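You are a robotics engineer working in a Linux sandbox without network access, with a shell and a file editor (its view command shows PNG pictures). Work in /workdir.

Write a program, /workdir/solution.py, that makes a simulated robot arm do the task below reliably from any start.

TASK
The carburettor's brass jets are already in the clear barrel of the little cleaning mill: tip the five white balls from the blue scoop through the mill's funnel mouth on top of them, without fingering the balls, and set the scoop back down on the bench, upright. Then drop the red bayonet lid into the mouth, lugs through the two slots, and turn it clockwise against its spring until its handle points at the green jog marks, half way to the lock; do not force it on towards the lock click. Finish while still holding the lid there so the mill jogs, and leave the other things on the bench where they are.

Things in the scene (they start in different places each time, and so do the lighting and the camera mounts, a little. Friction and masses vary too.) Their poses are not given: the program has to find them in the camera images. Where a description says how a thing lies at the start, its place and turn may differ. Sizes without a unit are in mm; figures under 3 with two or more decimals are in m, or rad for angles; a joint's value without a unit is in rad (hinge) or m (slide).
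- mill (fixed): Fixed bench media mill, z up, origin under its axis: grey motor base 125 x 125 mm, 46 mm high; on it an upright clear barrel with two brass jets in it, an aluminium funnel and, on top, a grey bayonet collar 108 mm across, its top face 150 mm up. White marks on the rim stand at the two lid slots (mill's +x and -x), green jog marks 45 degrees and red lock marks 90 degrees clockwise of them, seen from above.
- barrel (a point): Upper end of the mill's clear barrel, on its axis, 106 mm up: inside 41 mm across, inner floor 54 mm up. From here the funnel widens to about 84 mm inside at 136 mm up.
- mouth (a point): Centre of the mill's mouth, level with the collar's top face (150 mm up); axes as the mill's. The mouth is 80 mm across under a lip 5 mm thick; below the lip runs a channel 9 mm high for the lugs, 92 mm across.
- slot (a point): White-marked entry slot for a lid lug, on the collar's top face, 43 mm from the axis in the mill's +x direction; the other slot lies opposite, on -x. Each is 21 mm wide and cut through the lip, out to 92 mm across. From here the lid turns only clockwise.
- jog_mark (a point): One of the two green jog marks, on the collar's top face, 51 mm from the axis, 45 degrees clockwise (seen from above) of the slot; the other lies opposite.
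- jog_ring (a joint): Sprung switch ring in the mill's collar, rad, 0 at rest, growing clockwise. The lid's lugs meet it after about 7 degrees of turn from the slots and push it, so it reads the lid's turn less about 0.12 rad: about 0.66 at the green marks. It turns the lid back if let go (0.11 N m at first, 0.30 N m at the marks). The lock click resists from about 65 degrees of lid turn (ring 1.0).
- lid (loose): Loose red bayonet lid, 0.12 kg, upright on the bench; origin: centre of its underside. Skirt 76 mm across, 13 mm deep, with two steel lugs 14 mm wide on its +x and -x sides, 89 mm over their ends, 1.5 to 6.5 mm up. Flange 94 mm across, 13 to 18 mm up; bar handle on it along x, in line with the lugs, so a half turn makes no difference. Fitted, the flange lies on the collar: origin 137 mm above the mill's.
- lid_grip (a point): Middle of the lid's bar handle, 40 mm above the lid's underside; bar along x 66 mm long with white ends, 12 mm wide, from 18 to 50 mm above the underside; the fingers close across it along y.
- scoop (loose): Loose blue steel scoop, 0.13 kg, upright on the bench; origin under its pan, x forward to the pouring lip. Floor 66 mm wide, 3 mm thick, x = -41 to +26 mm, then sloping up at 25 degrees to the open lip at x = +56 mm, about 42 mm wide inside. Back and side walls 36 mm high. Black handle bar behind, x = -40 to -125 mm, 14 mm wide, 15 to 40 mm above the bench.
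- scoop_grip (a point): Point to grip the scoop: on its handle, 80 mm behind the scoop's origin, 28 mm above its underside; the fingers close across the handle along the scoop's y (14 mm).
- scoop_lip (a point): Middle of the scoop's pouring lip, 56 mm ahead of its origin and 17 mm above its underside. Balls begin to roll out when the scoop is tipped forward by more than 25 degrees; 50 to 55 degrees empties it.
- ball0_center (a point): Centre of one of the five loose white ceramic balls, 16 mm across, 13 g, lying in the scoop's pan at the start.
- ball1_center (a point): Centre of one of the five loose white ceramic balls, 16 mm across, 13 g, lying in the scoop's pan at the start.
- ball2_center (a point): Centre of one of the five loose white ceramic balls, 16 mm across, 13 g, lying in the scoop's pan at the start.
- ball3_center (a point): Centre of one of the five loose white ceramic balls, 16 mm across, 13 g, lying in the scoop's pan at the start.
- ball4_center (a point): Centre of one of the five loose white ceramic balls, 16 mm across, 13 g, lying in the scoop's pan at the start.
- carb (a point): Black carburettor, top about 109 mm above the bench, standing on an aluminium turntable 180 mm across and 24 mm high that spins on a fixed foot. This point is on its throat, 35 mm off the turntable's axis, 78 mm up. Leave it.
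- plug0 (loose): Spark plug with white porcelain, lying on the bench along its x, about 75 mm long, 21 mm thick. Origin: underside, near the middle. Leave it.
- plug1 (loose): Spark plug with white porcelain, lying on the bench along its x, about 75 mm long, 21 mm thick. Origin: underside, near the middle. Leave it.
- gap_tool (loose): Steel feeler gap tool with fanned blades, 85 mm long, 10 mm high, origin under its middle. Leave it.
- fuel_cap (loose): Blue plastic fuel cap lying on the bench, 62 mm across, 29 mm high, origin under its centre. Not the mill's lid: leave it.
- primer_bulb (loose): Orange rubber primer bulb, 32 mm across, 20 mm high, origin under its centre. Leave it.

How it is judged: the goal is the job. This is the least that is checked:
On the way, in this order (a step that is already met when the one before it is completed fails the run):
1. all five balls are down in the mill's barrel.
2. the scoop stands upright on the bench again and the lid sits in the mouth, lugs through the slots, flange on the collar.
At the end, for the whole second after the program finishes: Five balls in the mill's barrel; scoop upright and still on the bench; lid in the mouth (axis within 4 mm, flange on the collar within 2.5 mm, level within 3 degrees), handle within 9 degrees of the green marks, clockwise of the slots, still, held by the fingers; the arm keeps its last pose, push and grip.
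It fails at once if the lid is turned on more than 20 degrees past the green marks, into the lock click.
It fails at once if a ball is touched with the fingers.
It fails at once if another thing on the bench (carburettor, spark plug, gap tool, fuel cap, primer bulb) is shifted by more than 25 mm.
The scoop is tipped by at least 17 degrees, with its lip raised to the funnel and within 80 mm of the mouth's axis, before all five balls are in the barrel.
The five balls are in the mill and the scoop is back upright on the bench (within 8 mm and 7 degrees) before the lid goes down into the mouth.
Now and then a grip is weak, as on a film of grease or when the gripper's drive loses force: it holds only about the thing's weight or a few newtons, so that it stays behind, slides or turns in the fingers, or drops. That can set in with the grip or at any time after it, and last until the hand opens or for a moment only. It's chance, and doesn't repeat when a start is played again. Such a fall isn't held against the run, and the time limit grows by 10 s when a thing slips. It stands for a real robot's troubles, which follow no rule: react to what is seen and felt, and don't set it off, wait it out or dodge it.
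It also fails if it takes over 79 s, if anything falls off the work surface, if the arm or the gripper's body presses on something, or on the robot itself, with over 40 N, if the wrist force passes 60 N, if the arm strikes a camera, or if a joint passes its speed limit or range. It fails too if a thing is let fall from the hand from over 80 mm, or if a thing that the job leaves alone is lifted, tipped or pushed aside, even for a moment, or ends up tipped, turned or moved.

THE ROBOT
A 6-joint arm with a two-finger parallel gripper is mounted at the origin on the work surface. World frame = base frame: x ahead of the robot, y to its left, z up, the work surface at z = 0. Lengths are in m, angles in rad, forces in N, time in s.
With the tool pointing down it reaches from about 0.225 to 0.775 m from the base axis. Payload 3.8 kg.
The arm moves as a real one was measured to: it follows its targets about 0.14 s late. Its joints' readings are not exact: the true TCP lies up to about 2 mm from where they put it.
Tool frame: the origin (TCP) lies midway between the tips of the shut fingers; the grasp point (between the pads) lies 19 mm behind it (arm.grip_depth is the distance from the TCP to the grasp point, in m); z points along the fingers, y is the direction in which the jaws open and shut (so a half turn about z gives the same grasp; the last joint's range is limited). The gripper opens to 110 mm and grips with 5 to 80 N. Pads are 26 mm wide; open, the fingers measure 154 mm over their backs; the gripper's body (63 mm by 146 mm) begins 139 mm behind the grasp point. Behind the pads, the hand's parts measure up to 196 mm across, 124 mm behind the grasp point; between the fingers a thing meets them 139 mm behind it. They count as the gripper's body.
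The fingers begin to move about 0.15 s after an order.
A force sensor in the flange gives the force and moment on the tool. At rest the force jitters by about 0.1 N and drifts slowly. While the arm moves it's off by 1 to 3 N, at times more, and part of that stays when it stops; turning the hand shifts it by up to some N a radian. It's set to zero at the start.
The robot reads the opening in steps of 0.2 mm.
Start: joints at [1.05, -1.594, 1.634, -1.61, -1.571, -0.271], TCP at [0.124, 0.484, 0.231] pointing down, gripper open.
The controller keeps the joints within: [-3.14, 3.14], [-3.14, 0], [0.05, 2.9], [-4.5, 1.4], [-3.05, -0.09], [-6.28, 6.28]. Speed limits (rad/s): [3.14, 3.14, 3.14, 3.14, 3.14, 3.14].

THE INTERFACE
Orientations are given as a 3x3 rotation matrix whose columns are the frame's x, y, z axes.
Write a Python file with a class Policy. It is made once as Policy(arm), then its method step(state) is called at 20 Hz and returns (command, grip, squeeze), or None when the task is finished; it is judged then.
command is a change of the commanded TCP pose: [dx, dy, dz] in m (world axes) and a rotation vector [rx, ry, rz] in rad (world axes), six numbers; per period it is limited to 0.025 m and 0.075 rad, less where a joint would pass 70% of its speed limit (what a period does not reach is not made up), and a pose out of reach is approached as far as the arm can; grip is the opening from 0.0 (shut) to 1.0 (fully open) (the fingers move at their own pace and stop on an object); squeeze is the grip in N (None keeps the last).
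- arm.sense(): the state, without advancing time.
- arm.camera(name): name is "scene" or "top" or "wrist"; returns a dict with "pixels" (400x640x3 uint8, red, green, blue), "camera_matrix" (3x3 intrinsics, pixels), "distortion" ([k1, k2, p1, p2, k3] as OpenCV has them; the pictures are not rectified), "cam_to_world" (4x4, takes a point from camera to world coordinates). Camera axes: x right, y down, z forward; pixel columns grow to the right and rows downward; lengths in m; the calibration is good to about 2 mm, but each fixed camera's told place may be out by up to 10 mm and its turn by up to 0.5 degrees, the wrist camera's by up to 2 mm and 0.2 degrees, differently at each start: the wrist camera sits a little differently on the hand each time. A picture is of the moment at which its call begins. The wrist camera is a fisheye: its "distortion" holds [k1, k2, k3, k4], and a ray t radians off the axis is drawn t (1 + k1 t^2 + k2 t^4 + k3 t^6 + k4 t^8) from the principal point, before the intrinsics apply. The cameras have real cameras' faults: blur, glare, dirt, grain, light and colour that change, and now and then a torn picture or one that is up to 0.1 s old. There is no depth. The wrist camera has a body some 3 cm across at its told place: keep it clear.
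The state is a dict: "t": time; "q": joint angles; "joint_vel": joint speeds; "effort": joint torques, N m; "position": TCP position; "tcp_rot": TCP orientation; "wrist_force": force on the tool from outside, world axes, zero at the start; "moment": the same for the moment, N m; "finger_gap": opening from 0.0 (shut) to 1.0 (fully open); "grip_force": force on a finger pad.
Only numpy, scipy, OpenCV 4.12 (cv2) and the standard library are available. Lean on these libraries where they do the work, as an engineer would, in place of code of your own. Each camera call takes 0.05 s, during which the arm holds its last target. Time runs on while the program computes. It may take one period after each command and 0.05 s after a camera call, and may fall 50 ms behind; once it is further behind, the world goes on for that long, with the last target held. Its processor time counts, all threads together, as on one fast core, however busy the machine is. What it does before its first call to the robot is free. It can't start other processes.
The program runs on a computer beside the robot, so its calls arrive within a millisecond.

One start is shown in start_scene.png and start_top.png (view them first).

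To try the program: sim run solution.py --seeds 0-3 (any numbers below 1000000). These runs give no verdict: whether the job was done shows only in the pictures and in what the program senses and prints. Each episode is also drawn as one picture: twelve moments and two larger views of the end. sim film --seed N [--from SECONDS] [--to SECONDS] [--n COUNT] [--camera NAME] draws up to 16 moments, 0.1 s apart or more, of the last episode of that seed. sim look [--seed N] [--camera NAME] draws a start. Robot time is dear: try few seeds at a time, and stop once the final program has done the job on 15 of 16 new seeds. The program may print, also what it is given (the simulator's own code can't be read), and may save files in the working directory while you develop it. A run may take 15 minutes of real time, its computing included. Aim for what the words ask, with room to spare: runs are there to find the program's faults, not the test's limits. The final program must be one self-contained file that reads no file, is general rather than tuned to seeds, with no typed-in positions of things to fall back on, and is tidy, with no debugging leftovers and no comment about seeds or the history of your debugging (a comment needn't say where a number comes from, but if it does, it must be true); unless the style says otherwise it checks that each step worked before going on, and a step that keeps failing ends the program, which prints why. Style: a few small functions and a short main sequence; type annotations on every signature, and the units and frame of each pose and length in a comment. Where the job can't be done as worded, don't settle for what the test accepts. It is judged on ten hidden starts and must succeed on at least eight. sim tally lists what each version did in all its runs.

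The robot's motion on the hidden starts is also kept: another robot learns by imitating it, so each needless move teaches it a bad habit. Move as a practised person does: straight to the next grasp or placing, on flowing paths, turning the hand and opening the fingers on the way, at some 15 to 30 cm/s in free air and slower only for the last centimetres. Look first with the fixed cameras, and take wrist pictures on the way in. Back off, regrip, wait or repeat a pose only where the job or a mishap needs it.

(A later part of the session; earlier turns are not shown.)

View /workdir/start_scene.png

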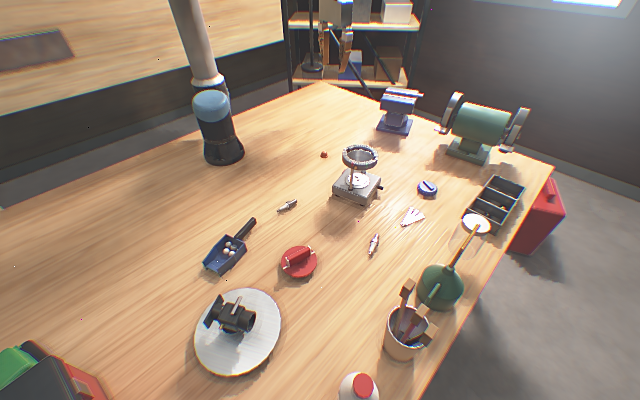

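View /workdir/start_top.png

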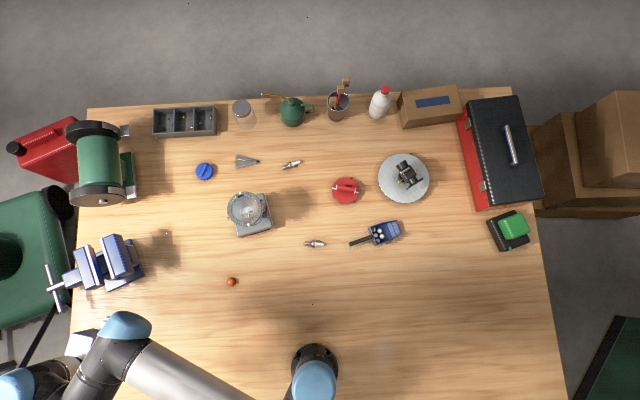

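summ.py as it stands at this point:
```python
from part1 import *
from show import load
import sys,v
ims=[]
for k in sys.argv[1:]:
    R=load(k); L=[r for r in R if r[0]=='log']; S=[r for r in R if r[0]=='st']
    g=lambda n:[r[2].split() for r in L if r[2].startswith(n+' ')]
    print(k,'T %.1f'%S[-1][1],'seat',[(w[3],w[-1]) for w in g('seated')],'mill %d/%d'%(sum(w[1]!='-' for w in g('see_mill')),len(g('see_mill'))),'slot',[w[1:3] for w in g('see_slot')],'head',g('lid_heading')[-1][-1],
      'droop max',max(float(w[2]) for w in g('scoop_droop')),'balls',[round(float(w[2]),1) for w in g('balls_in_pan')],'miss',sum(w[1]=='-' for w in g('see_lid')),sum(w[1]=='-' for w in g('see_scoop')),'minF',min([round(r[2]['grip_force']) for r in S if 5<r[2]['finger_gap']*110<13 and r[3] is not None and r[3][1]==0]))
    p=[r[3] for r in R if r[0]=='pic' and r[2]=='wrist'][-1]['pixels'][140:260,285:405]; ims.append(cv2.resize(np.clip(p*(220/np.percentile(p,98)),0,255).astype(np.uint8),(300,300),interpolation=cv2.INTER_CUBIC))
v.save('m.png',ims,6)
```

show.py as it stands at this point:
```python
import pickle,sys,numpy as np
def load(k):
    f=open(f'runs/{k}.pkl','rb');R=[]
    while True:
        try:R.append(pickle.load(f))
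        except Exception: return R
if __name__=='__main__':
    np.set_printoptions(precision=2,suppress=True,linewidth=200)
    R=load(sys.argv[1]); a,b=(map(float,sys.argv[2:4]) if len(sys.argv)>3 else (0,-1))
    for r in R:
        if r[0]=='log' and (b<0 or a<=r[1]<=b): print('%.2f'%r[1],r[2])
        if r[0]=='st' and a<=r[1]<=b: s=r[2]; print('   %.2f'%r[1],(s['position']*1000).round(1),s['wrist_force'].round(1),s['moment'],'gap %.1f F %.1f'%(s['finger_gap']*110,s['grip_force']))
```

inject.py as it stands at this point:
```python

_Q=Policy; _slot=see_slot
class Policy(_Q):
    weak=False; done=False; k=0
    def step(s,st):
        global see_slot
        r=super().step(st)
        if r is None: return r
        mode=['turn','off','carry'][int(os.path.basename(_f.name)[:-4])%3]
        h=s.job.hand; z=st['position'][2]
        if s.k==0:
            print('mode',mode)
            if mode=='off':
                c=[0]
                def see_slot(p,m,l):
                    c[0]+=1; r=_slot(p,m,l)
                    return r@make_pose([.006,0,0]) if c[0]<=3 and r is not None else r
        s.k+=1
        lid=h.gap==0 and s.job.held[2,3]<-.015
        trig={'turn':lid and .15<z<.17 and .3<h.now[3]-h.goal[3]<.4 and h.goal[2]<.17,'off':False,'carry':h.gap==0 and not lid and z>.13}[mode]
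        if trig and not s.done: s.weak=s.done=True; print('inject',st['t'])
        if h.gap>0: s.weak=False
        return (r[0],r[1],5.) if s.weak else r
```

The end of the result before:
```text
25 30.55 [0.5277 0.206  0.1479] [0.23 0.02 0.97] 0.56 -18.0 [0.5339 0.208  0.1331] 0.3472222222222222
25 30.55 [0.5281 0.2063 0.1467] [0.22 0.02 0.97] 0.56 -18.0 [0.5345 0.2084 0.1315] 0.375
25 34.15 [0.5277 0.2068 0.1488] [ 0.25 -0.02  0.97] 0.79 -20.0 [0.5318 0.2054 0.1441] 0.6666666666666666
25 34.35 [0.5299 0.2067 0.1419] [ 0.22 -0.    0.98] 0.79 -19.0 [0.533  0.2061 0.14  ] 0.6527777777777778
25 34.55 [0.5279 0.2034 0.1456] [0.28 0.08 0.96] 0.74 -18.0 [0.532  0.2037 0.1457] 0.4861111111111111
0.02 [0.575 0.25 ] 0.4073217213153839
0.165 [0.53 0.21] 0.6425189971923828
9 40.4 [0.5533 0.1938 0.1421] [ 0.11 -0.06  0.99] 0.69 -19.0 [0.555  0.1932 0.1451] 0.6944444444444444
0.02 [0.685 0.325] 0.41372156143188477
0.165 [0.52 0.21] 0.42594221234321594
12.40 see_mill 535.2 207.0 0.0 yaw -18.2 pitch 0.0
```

```bash
cd /workdir; python3 - <<'E'
s=open('inject.py').read()
s=s.replace("['turn','off','carry'][int(os.path.basename(_f.name)[:-4])%3]","['off','mill'][int(os.path.basename(_f.name)[:-4])%2]")
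s=s.replace("'off':False,","'off':False,'mill':lid and .2<z and h.goal[2]<.19,")
s=s.replace("        return (r[0],r[1],5.) if","        if s.weak and mode=='mill':\n            s.n=getattr(s,'n',0)+1\n            return (r[0],.14,5.) if s.n<6 else r\n        return (r[0],r[1],5.) if")
open('inject.py','w').write(s)
E
cat solution.py harness.py inject.py > dev.py; time sim run dev.py --seeds 24-25; python3 summ.py 28 29; python3 show.py 29 | tail -32 | cut -c1-80
```

```text
seed 24: ran (38.25 s)
  peaks (forces smoothed over 0.04 s; joint_speed as a share of its limit): {'wrist_N': 16.48, 'joint_speed': 0.52}
  printed:
    run 29
    mode mill
    Mishap in pouring: the grip is weak.
    Mishap in fitting the lid: the grip is weak.
    inject 25.4
    Mishap in fitting the lid: it slipped out of the fingers.
    Done: balls poured, scoop back on the bench, lid held at the jog marks.
seed 25: ran (35.9 s)
  peaks (forces smoothed over 0.04 s; joint_speed as a share of its limit): {'wrist_N': 11.22, 'joint_speed': 0.5}
  printed:
    run 28
    mode off
    Done: balls poured, scoop back on the bench, lid held at the jog marks.
seed 24 drawn, picture: /workdir/pics/film_47_24.png
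seed 25 drawn, picture: /workdir/pics/film_47_25.png
2 run
28 T 34.5 seat [('173.4', 'False'), ('171.9', 'False'), ('173.5', 'False'), ('173.3', 'False'), ('173.2', 'False'), ('172.6', 'False'), ('172.6', 'False'), ('173.4', 'False'), ('173.3', 'False'), ('161.0', 'True')] mill 10/10 slot [['582.9', '153.9'], ['582.4', '153.5'], ['582.4', '153.5'], ['582.8', '153.5'], ['582.5', '153.9'], ['-']] head 0.000 droop max 1.0 balls [5.4, 5.1, 5.6, 5.3, 4.0, 0.0, 0.0, 0.0, 0.0, 0.0] miss 0 0 minF 60
29 T 36.9 seat [('161.0', 'True')] mill 9/10 slot [['490.5', '175.9'], ['490.5', '175.9'], ['490.5', '175.9'], ['490.5', '175.5'], ['490.5', '175.9']] head 2.000 droop max 1.0 balls [5.5, 5.7, 5.3, 5.1, 5.0, 2.0, 0.0, 0.0, 0.0, 0.0, 0.0] miss 1 0 minF 0
19.65 lid_heading - 0.000
19.65 see_lid 697.3 38.5 0.0 yaw -61.0 pitch 0.0 
19.85 lid_heading - 0.000
19.85 see_lid 697.4 38.7 0.0 yaw -61.0 pitch 0.0 
20.90 hold -0.3 1.8 -24.0 yaw -0.0 pitch -0.0 
21.85 lid_heading - 0.000
21.85 see_lid 695.8 37.7 0.0 yaw 119.0 pitch -0.0 
21.85 lid_heading - 0.000
21.85 see_lid 695.7 37.7 0.0 yaw 119.0 pitch -0.0 
22.10 lid_heading - 0.000
22.10 see_lid 695.8 37.7 0.0 yaw 119.0 pitch -0.0 
22.90 hold -0.0 1.8 -24.0 yaw -0.0 pitch -0.0 
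23.40 lid_in -0.0 1.8 -24.0 yaw -0.0 pitch -0.0 0.542 0.012
24.45 lid_in -0.2 1.8 -24.4 yaw -0.0 pitch -0.0 0.542 0.131
25.65 see_slot 490.5 175.9 0.0 yaw -179.0 pitch -0.0 
25.80 see_slot 490.5 175.9 0.0 yaw -179.0 pitch -0.0 
29.50 see_lid - 
29.70 lid_heading - -1.000
29.70 see_lid 491.6 177.6 137.3 yaw 179.9 pitch -0.0 
29.90 lid_heading - 0.000
29.90 see_lid 490.7 178.0 137.2 yaw 179.8 pitch -0.0 
31.00 hold -0.3 1.8 -24.0 yaw -0.0 pitch -0.0 
31.50 lid_in -0.4 1.7 -23.3 yaw 0.0 pitch -0.0 0.500 0.150
32.55 lid_in -0.6 1.8 -24.9 yaw 0.0 pitch 0.0 0.528 0.184
33.25 see_slot 490.5 175.9 0.0 yaw -179.0 pitch -0.0 
33.40 see_slot 490.5 175.5 0.0 yaw -179.0 pitch -0.0 
33.55 see_slot 490.5 175.9 0.0 yaw -179.0 pitch -0.0 
33.85 lid_in -0.4 1.8 -24.1 yaw 0.0 pitch 0.0 0.514 0.164
35.40 lid_in -0.5 1.7 -24.6 yaw 0.0 pitch -0.0 0.472 0.136
35.40 seated 490.4 177.7 161.0 yaw -179.0 pitch 0.1 True
36.90 lid_in -0.4 1.6 -24.4 yaw 0.0 pitch 0.0 0.542 0.137
36.90 lid_heading - 2.000

real	1m37.295s
user	0m0.038s
sys	0m0.004s
```

```bash
cd /workdir; python3 - <<'E'
import ast,re
s=open('solution.py').read(); t=ast.parse(s)
for n in ast.walk(t):
    if isinstance(n,ast.FunctionDef):
        if n.returns is None or any(a.annotation is None and a.arg!='self' for a in n.args.args): print('annot',n.name)
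        if len(re.findall(r'\b'+n.name+r'\b',s))<2: print('unused',n.name)
for c in set(re.findall(r'^([A-Z_]+) =',s,re.M)):
    if len(re.findall(r'\b'+c+r'\b',s))<2: print('unused',c)
print([i for i,l in enumerate(s.splitlines(),1) if len(l)>120], re.findall('LOG|seed|open\(',s))
E
sed -n '/^# -* pictures/,/^# -* the hand/p' solution.py | head -150; time sim run solution.py --seeds 1000-1007
```

```text
[] []
# ---------------------------------------------------------------- pictures

BLACK = 20  # grey levels added before taking logs, which quiets the grain in the dark


def project(picture: Picture, points: Array) -> Array:
    """Pixel coordinates of world points (m)."""
    local = apply(np.linalg.inv(picture["cam_to_world"]), points.reshape(1, -1, 3))
    lens = cv2.fisheye if len(picture["distortion"]) == 4 else cv2
    pixels = lens.projectPoints(local, np.zeros(3), np.zeros(3), picture["camera_matrix"], picture["distortion"])[0]
    return pixels.reshape(*points.shape[:-1], 2).astype(np.float32)


def colours_at(picture: Picture, pixels: Array) -> Array:
    """Log red, green and blue at a 2-D array of pixel coordinates."""
    colours = cv2.remap(picture["pixels"], pixels, None, cv2.INTER_LINEAR, borderMode=cv2.BORDER_REPLICATE)
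    return np.log(colours.astype(np.float32) + BLACK)


def plan_view(picture: Picture, corner: Array, shape: tuple[int, int], cell: float) -> Array:
    """Log colours on a level grid: [i, j] shows corner + cell * (i, j, 0) (m, world)."""
    stride = 4  # the projection is smooth: do it on every fourth cell and interpolate
    rows, cols = (np.arange(-(-n // stride) + 2) * stride - (stride + 1) / 2 for n in shape)
    grid = np.stack([*np.meshgrid(rows, cols, indexing="ij"), np.zeros((len(rows), len(cols)))], axis=-1)
    pixels = cv2.resize(project(picture, corner + cell * grid), None, fx=stride, fy=stride)
    return colours_at(picture, pixels[stride:stride + shape[0], stride:stride + shape[1]])


def blueness(colours: Array) -> Array:
    """Low on the wooden bench, about zero on grey and black, high on blue."""
    return colours[..., 2] - colours[..., 0]


def redness(colours: Array) -> Array:
    """About zero on wood and grey, high on red."""
    return colours[..., 0] - 2 * colours[..., 1] + colours[..., 2]


def pure_redness(colours: Array) -> Array:
    """Like redness, but low on blue too."""
    return np.minimum(redness(colours), colours[..., 0] - colours[..., 1])


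def greyness(colours: Array) -> Array:
    """Low on both wood and blue."""
    return -np.abs(blueness(colours) - 0.15)


def edginess(view: Array) -> Array:
    """High where the colour of a plan view changes."""
    return np.sqrt(np.hypot(*np.gradient(cv2.GaussianBlur(blueness(view), (0, 0), 0.8))))


def greenness(colours: Array) -> Array:
    return colours[..., 1] - np.maximum(colours[..., 0], colours[..., 2])


def whiteness(colours: Array) -> Array:
    return colours.min(axis=-1)


def darkness(colours: Array) -> Array:
    return -colours[..., 0]


# ---------------------------------------------------------------- rough places, from the fixed cameras

@dataclass
class Layer:
    """A level slice of a thing that stands out in one colour feature."""
    feature: Feature
    z: float  # m above the bench
    polygon: Array  # m, x and y in the thing's frame
    size: float  # m, half the side of the patch that is compared


def disc(radius: float) -> Array:
    """Polygon of a disc of the given radius (m)."""
    return circle(radius, 0, np.linspace(0, 2 * np.pi, 32))[:, :2]


def annulus(inner: float, outer: float) -> Array:
    """Polygon of a ring between the given radii (m)."""
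    return np.vstack([disc(outer), disc(inner)[::-1]])


def mirrored(half: list[tuple[float, float]]) -> Array:
    """Polygon (m) made of the given corners and their mirror images in the x axis."""
    return np.array(half + [(x, -y) for x, y in reversed(half)])


PAN = [(-0.041, 0.033), (0.001, 0.033), (0.056, 0.0235)]  # m, left half of the scoop's rim
PAN_PARTS = np.array(  # m, scoop frame: corners of the pan between its side walls, and of each wall
    [[(x, y, 0.017 if x > 0.05 else 0.036) for x, y in mirrored(PAN)]]
    + [[(x, side * y, z) for x, y in PAN for z in (0.014 * (x > 0.05), 0.036)] for side in (1, -1)])
MILL_LAYERS = [Layer(greyness, 0.145, annulus(0.040, 0.054), 0.070),  # collar
               Layer(edginess, 0.146, annulus(0.050, 0.058), 0.070),  # its outer edge
               Layer(greyness, 0.035, disc(0.070), 0.100)]  # base
LID_LAYERS = [Layer(pure_redness, 0.020, disc(FLANGE_RADIUS), 0.070)]
SCOOP_LAYERS = [Layer(blueness, 0.020, mirrored(PAN), 0.080),
                Layer(darkness, 0.025, mirrored([(-0.125, 0.009), (-0.041, 0.009)] + PAN), 0.130)]


def search(pictures: list[Picture], layers: list[Layer], turns: int) -> tuple[Array, float]:
    """Best-matching pose on the bench, out of `turns` headings, and its mean correlation."""
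    cell = 0.005  # m
    corner = np.array([WORKSPACE[0], WORKSPACE[2]])
    shape = np.round((np.array([WORKSPACE[1], WORKSPACE[3]]) - corner) / cell).astype(int)
    yaws = np.arange(turns) * 2 * np.pi / turns
    scores = np.zeros((turns, *shape), np.float32)
    for layer in layers:
        half = round(layer.size / cell)
        views = [layer.feature(plan_view(p, np.append(corner - half * cell, layer.z), shape + 2 * half, cell))
                 for p in pictures]
        for score, yaw in zip(scores, yaws):
            template = np.zeros((2 * half + 1, 2 * half + 1), np.uint8)
            corners = (layer.polygon @ make_pose([0, 0, 0], yaw)[:2, :2].T / cell + half)[:, ::-1]
            cv2.fillPoly(template, [np.round(corners * 16).astype(np.int32)], 255, cv2.LINE_AA, shift=4)
            for view in views:
                score += cv2.matchTemplate(view, template.astype(np.float32), cv2.TM_CCOEFF_NORMED)
    turn, *index = np.unravel_index(scores.argmax(), scores.shape)
    pose = make_pose([*(corner + cell * np.array(index)), 0], yaws[turn])
    return pose, float(scores.max()) / (len(layers) * len(pictures))


# ---------------------------------------------------------------- exact poses

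@dataclass
class Outline:
    """Points on a thing's upright outer faces, in its own frame."""
    feature: Feature  # higher on the thing than around it
    top: Array  # m, on the faces' upper edges
    bottom: Array  # m, on their lower edges
    normals: Array  # level, outward


def scoop_outline() -> Outline:
    """The outer faces of the pan and the sides of the handle."""
    faces = [((-0.041, 0.033), (0.001, 0.033), 0.036, (0.0, 0.0)),  # m: from, to, top z, bottom z at both ends
             ((0.001, 0.033), (0.055, 0.0235), 0.036, (0.0, 0.014)),
             ((0.056, 0.018), (0.056, 0.0), 0.017, (0.015, 0.015)),
             ((-0.041, 0.010), (-0.041, 0.033), 0.036, (0.0, 0.0)),
             ((-0.125, 0.007), (-0.045, 0.007), 0.039, (0.016, 0.016))]
    share = np.linspace(0.1, 0.9, 8)
    top, bottom, normals = [], [], []
    for (x0, y0), (x1, y1), top_z, (z0, z1) in faces:
        for side in (1, -1):
            x, y = x0 + share * (x1 - x0), side * (y0 + share * (y1 - y0))
            top += zip(x, y, np.full(len(x), top_z))
            bottom += zip(x, y, z0 + share * (z1 - z0))
seed 1000: ran (30.65 s)
  peaks (forces smoothed over 0.04 s; joint_speed as a share of its limit): {'wrist_N': 17.01, 'joint_speed': 0.46}
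  printed:
    Mishap in turning the lid: the grip gave way.
    Done: balls poured, scoop back on the bench, lid held at the jog marks.
seed 1001: ran (28.66 s, 0.06 s of it while the program computed)
  peaks (forces smoothed over 0.04 s; joint_speed as a share of its limit): {'wrist_N': 19.5, 'joint_speed': 0.51}
  printed:
    Done: balls poured, scoop back on the bench, lid held at the jog marks.
seed 1002: ran (27.8 s)
  peaks (forces smoothed over 0.04 s; joint_speed as a share of its limit): {'wrist_N': 15.93, 'joint_speed': 0.46}
  printed:
    Done: balls poured, scoop back on the bench, lid held at the jog marks.
seed 1003: ran (25.75 s)
  peaks (forces smoothed over 0.04 s; joint_speed as a share of its limit): {'wrist_N': 16.35, 'joint_speed': 0.34}
  printed:
    Done: balls poured, scoop back on the bench, lid held at the jog marks.
seed 1004: ran (27.55 s)
  peaks (forces smoothed over 0.04 s; joint_speed as a share of its limit): {'wrist_N': 19.8, 'joint_speed': 0.56}
  printed:
    Done: balls poured, scoop back on the bench, lid held at the jog marks.
seed 1005: ran (26.45 s)
  peaks (forces smoothed over 0.04 s; joint_speed as a share of its limit): {'wrist_N': 16.78, 'joint_speed': 0.51}
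  printed:
    Done: balls poured, scoop back on the bench, lid held at the jog marks.
seed 1006: ran (30.0 s)
  peaks (forces smoothed over 0.04 s; joint_speed as a share of its limit): {'wrist_N': 16.41, 'joint_speed': 0.61}
  printed:
    Mishap in fitting the lid: the grip is weak.
    Done: balls poured, scoop back on the bench, lid held at the jog marks.
seed 1007: ran (29.2 s)
  peaks (forces smoothed over 0.04 s; joint_speed as a share of its limit): {'wrist_N': 13.85, 'joint_speed': 0.52}
  printed:
    Mishap in fitting the lid: the grip is weak.
    Done: balls poured, scoop back on the bench, lid held at the jog marks.
seed 1000 drawn, picture: /workdir/pics/film_55_1000.png
seed 1001 drawn, picture: /workdir/pics/film_55_1001.png
seed 1002 drawn, picture: /workdir/pics/film_55_1002.png
seed 1003 drawn, picture: /workdir/pics/film_55_1003.png
seed 1004 drawn, picture: /workdir/pics/film_55_1004.png
seed 1005 drawn, picture: /workdir/pics/film_55_1005.png
seed 1006 drawn, picture: /workdir/pics/film_55_1006.png
seed 1007 drawn, picture: /workdir/pics/film_55_1007.png
8 run
<stdin>:9: SyntaxWarning: invalid escape sequence '\('

real	2m56.846s
user	0m0.028s
sys	0m0.021s
```

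```bash
cd /workdir; time sim run solution.py --seeds 1008-1015 | grep -v drawn; cat > ends.py <<'E'
import cv2,glob,sys,numpy as np
ims=[]
for s in range(int(sys.argv[1]),int(sys.argv[2])+1):
    f=sorted(glob.glob(f'pics/film_*_{s}.png'))[0]; im=cv2.imread(f)
    a=cv2.resize(im[850:950,265:365],(300,300),interpolation=cv2.INTER_CUBIC); b=cv2.resize(im[800:1030,720:1100],(496,300),interpolation=cv2.INTER_CUBIC)
    c=np.hstack([a,b]); cv2.putText(c,str(s),(3,18),0,.6,(0,255,0),2); ims.append(c)
cv2.imwrite(sys.argv[3],np.vstack([np.hstack(ims[i:i+2]) for i in range(0,len(ims),2)]))
E
python3 ends.py 1000 1007 m.png; python3 ends.py 1008 1015 m2.png; sim film --seed 1002 --from 9.5 --to 13 --n 8 --camera wrist
```

View /workdir/m.png

View /workdir/m2.png

```text
seed 1008: ran (27.2 s)
  peaks (forces smoothed over 0.04 s; joint_speed as a share of its limit): {'wrist_N': 16.88, 'joint_speed': 0.42}
  printed:
    Done: balls poured, scoop back on the bench, lid held at the jog marks.
seed 1009: ran (26.2 s)
  peaks (forces smoothed over 0.04 s; joint_speed as a share of its limit): {'wrist_N': 18.84, 'joint_speed': 0.32}
  printed:
    Done: balls poured, scoop back on the bench, lid held at the jog marks.
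seed 1010: ran (25.7 s, 0.05 s of it while the program computed)
  peaks (forces smoothed over 0.04 s; joint_speed as a share of its limit): {'wrist_N': 18.31, 'joint_speed': 0.49}
  printed:
    Done: balls poured, scoop back on the bench, lid held at the jog marks.
seed 1011: ran (26.8 s)
  peaks (forces smoothed over 0.04 s; joint_speed as a share of its limit): {'wrist_N': 20.12, 'joint_speed': 0.54}
  printed:
    Done: balls poured, scoop back on the bench, lid held at the jog marks.
seed 1012: ran (26.37 s, 0.07 s of it while the program computed)
  peaks (forces smoothed over 0.04 s; joint_speed as a share of its limit): {'wrist_N': 15.59, 'joint_speed': 0.46}
  printed:
    Done: balls poured, scoop back on the bench, lid held at the jog marks.
seed 1013: ran (28.45 s, 0.05 s of it while the program computed)
  peaks (forces smoothed over 0.04 s; joint_speed as a share of its limit): {'wrist_N': 22.05, 'joint_speed': 0.48}
  printed:
    Mishap in fitting the lid: the grip is weak.
    Done: balls poured, scoop back on the bench, lid held at the jog marks.
seed 1014: ran (26.65 s)
  peaks (forces smoothed over 0.04 s; joint_speed as a share of its limit): {'wrist_N': 20.06, 'joint_speed': 0.58}
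  printed:
    Done: balls poured, scoop back on the bench, lid held at the jog marks.
seed 1015: ran (28.65 s)
  peaks (forces smoothed over 0.04 s; joint_speed as a share of its limit): {'wrist_N': 17.15, 'joint_speed': 0.56}
  printed:
    Done: balls poured, scoop back on the bench, lid held at the jog marks.
8 run
picture: /workdir/pics/part_0_1002.png

real	2m24.051s
user	0m0.043s
sys	0m0.008s
```

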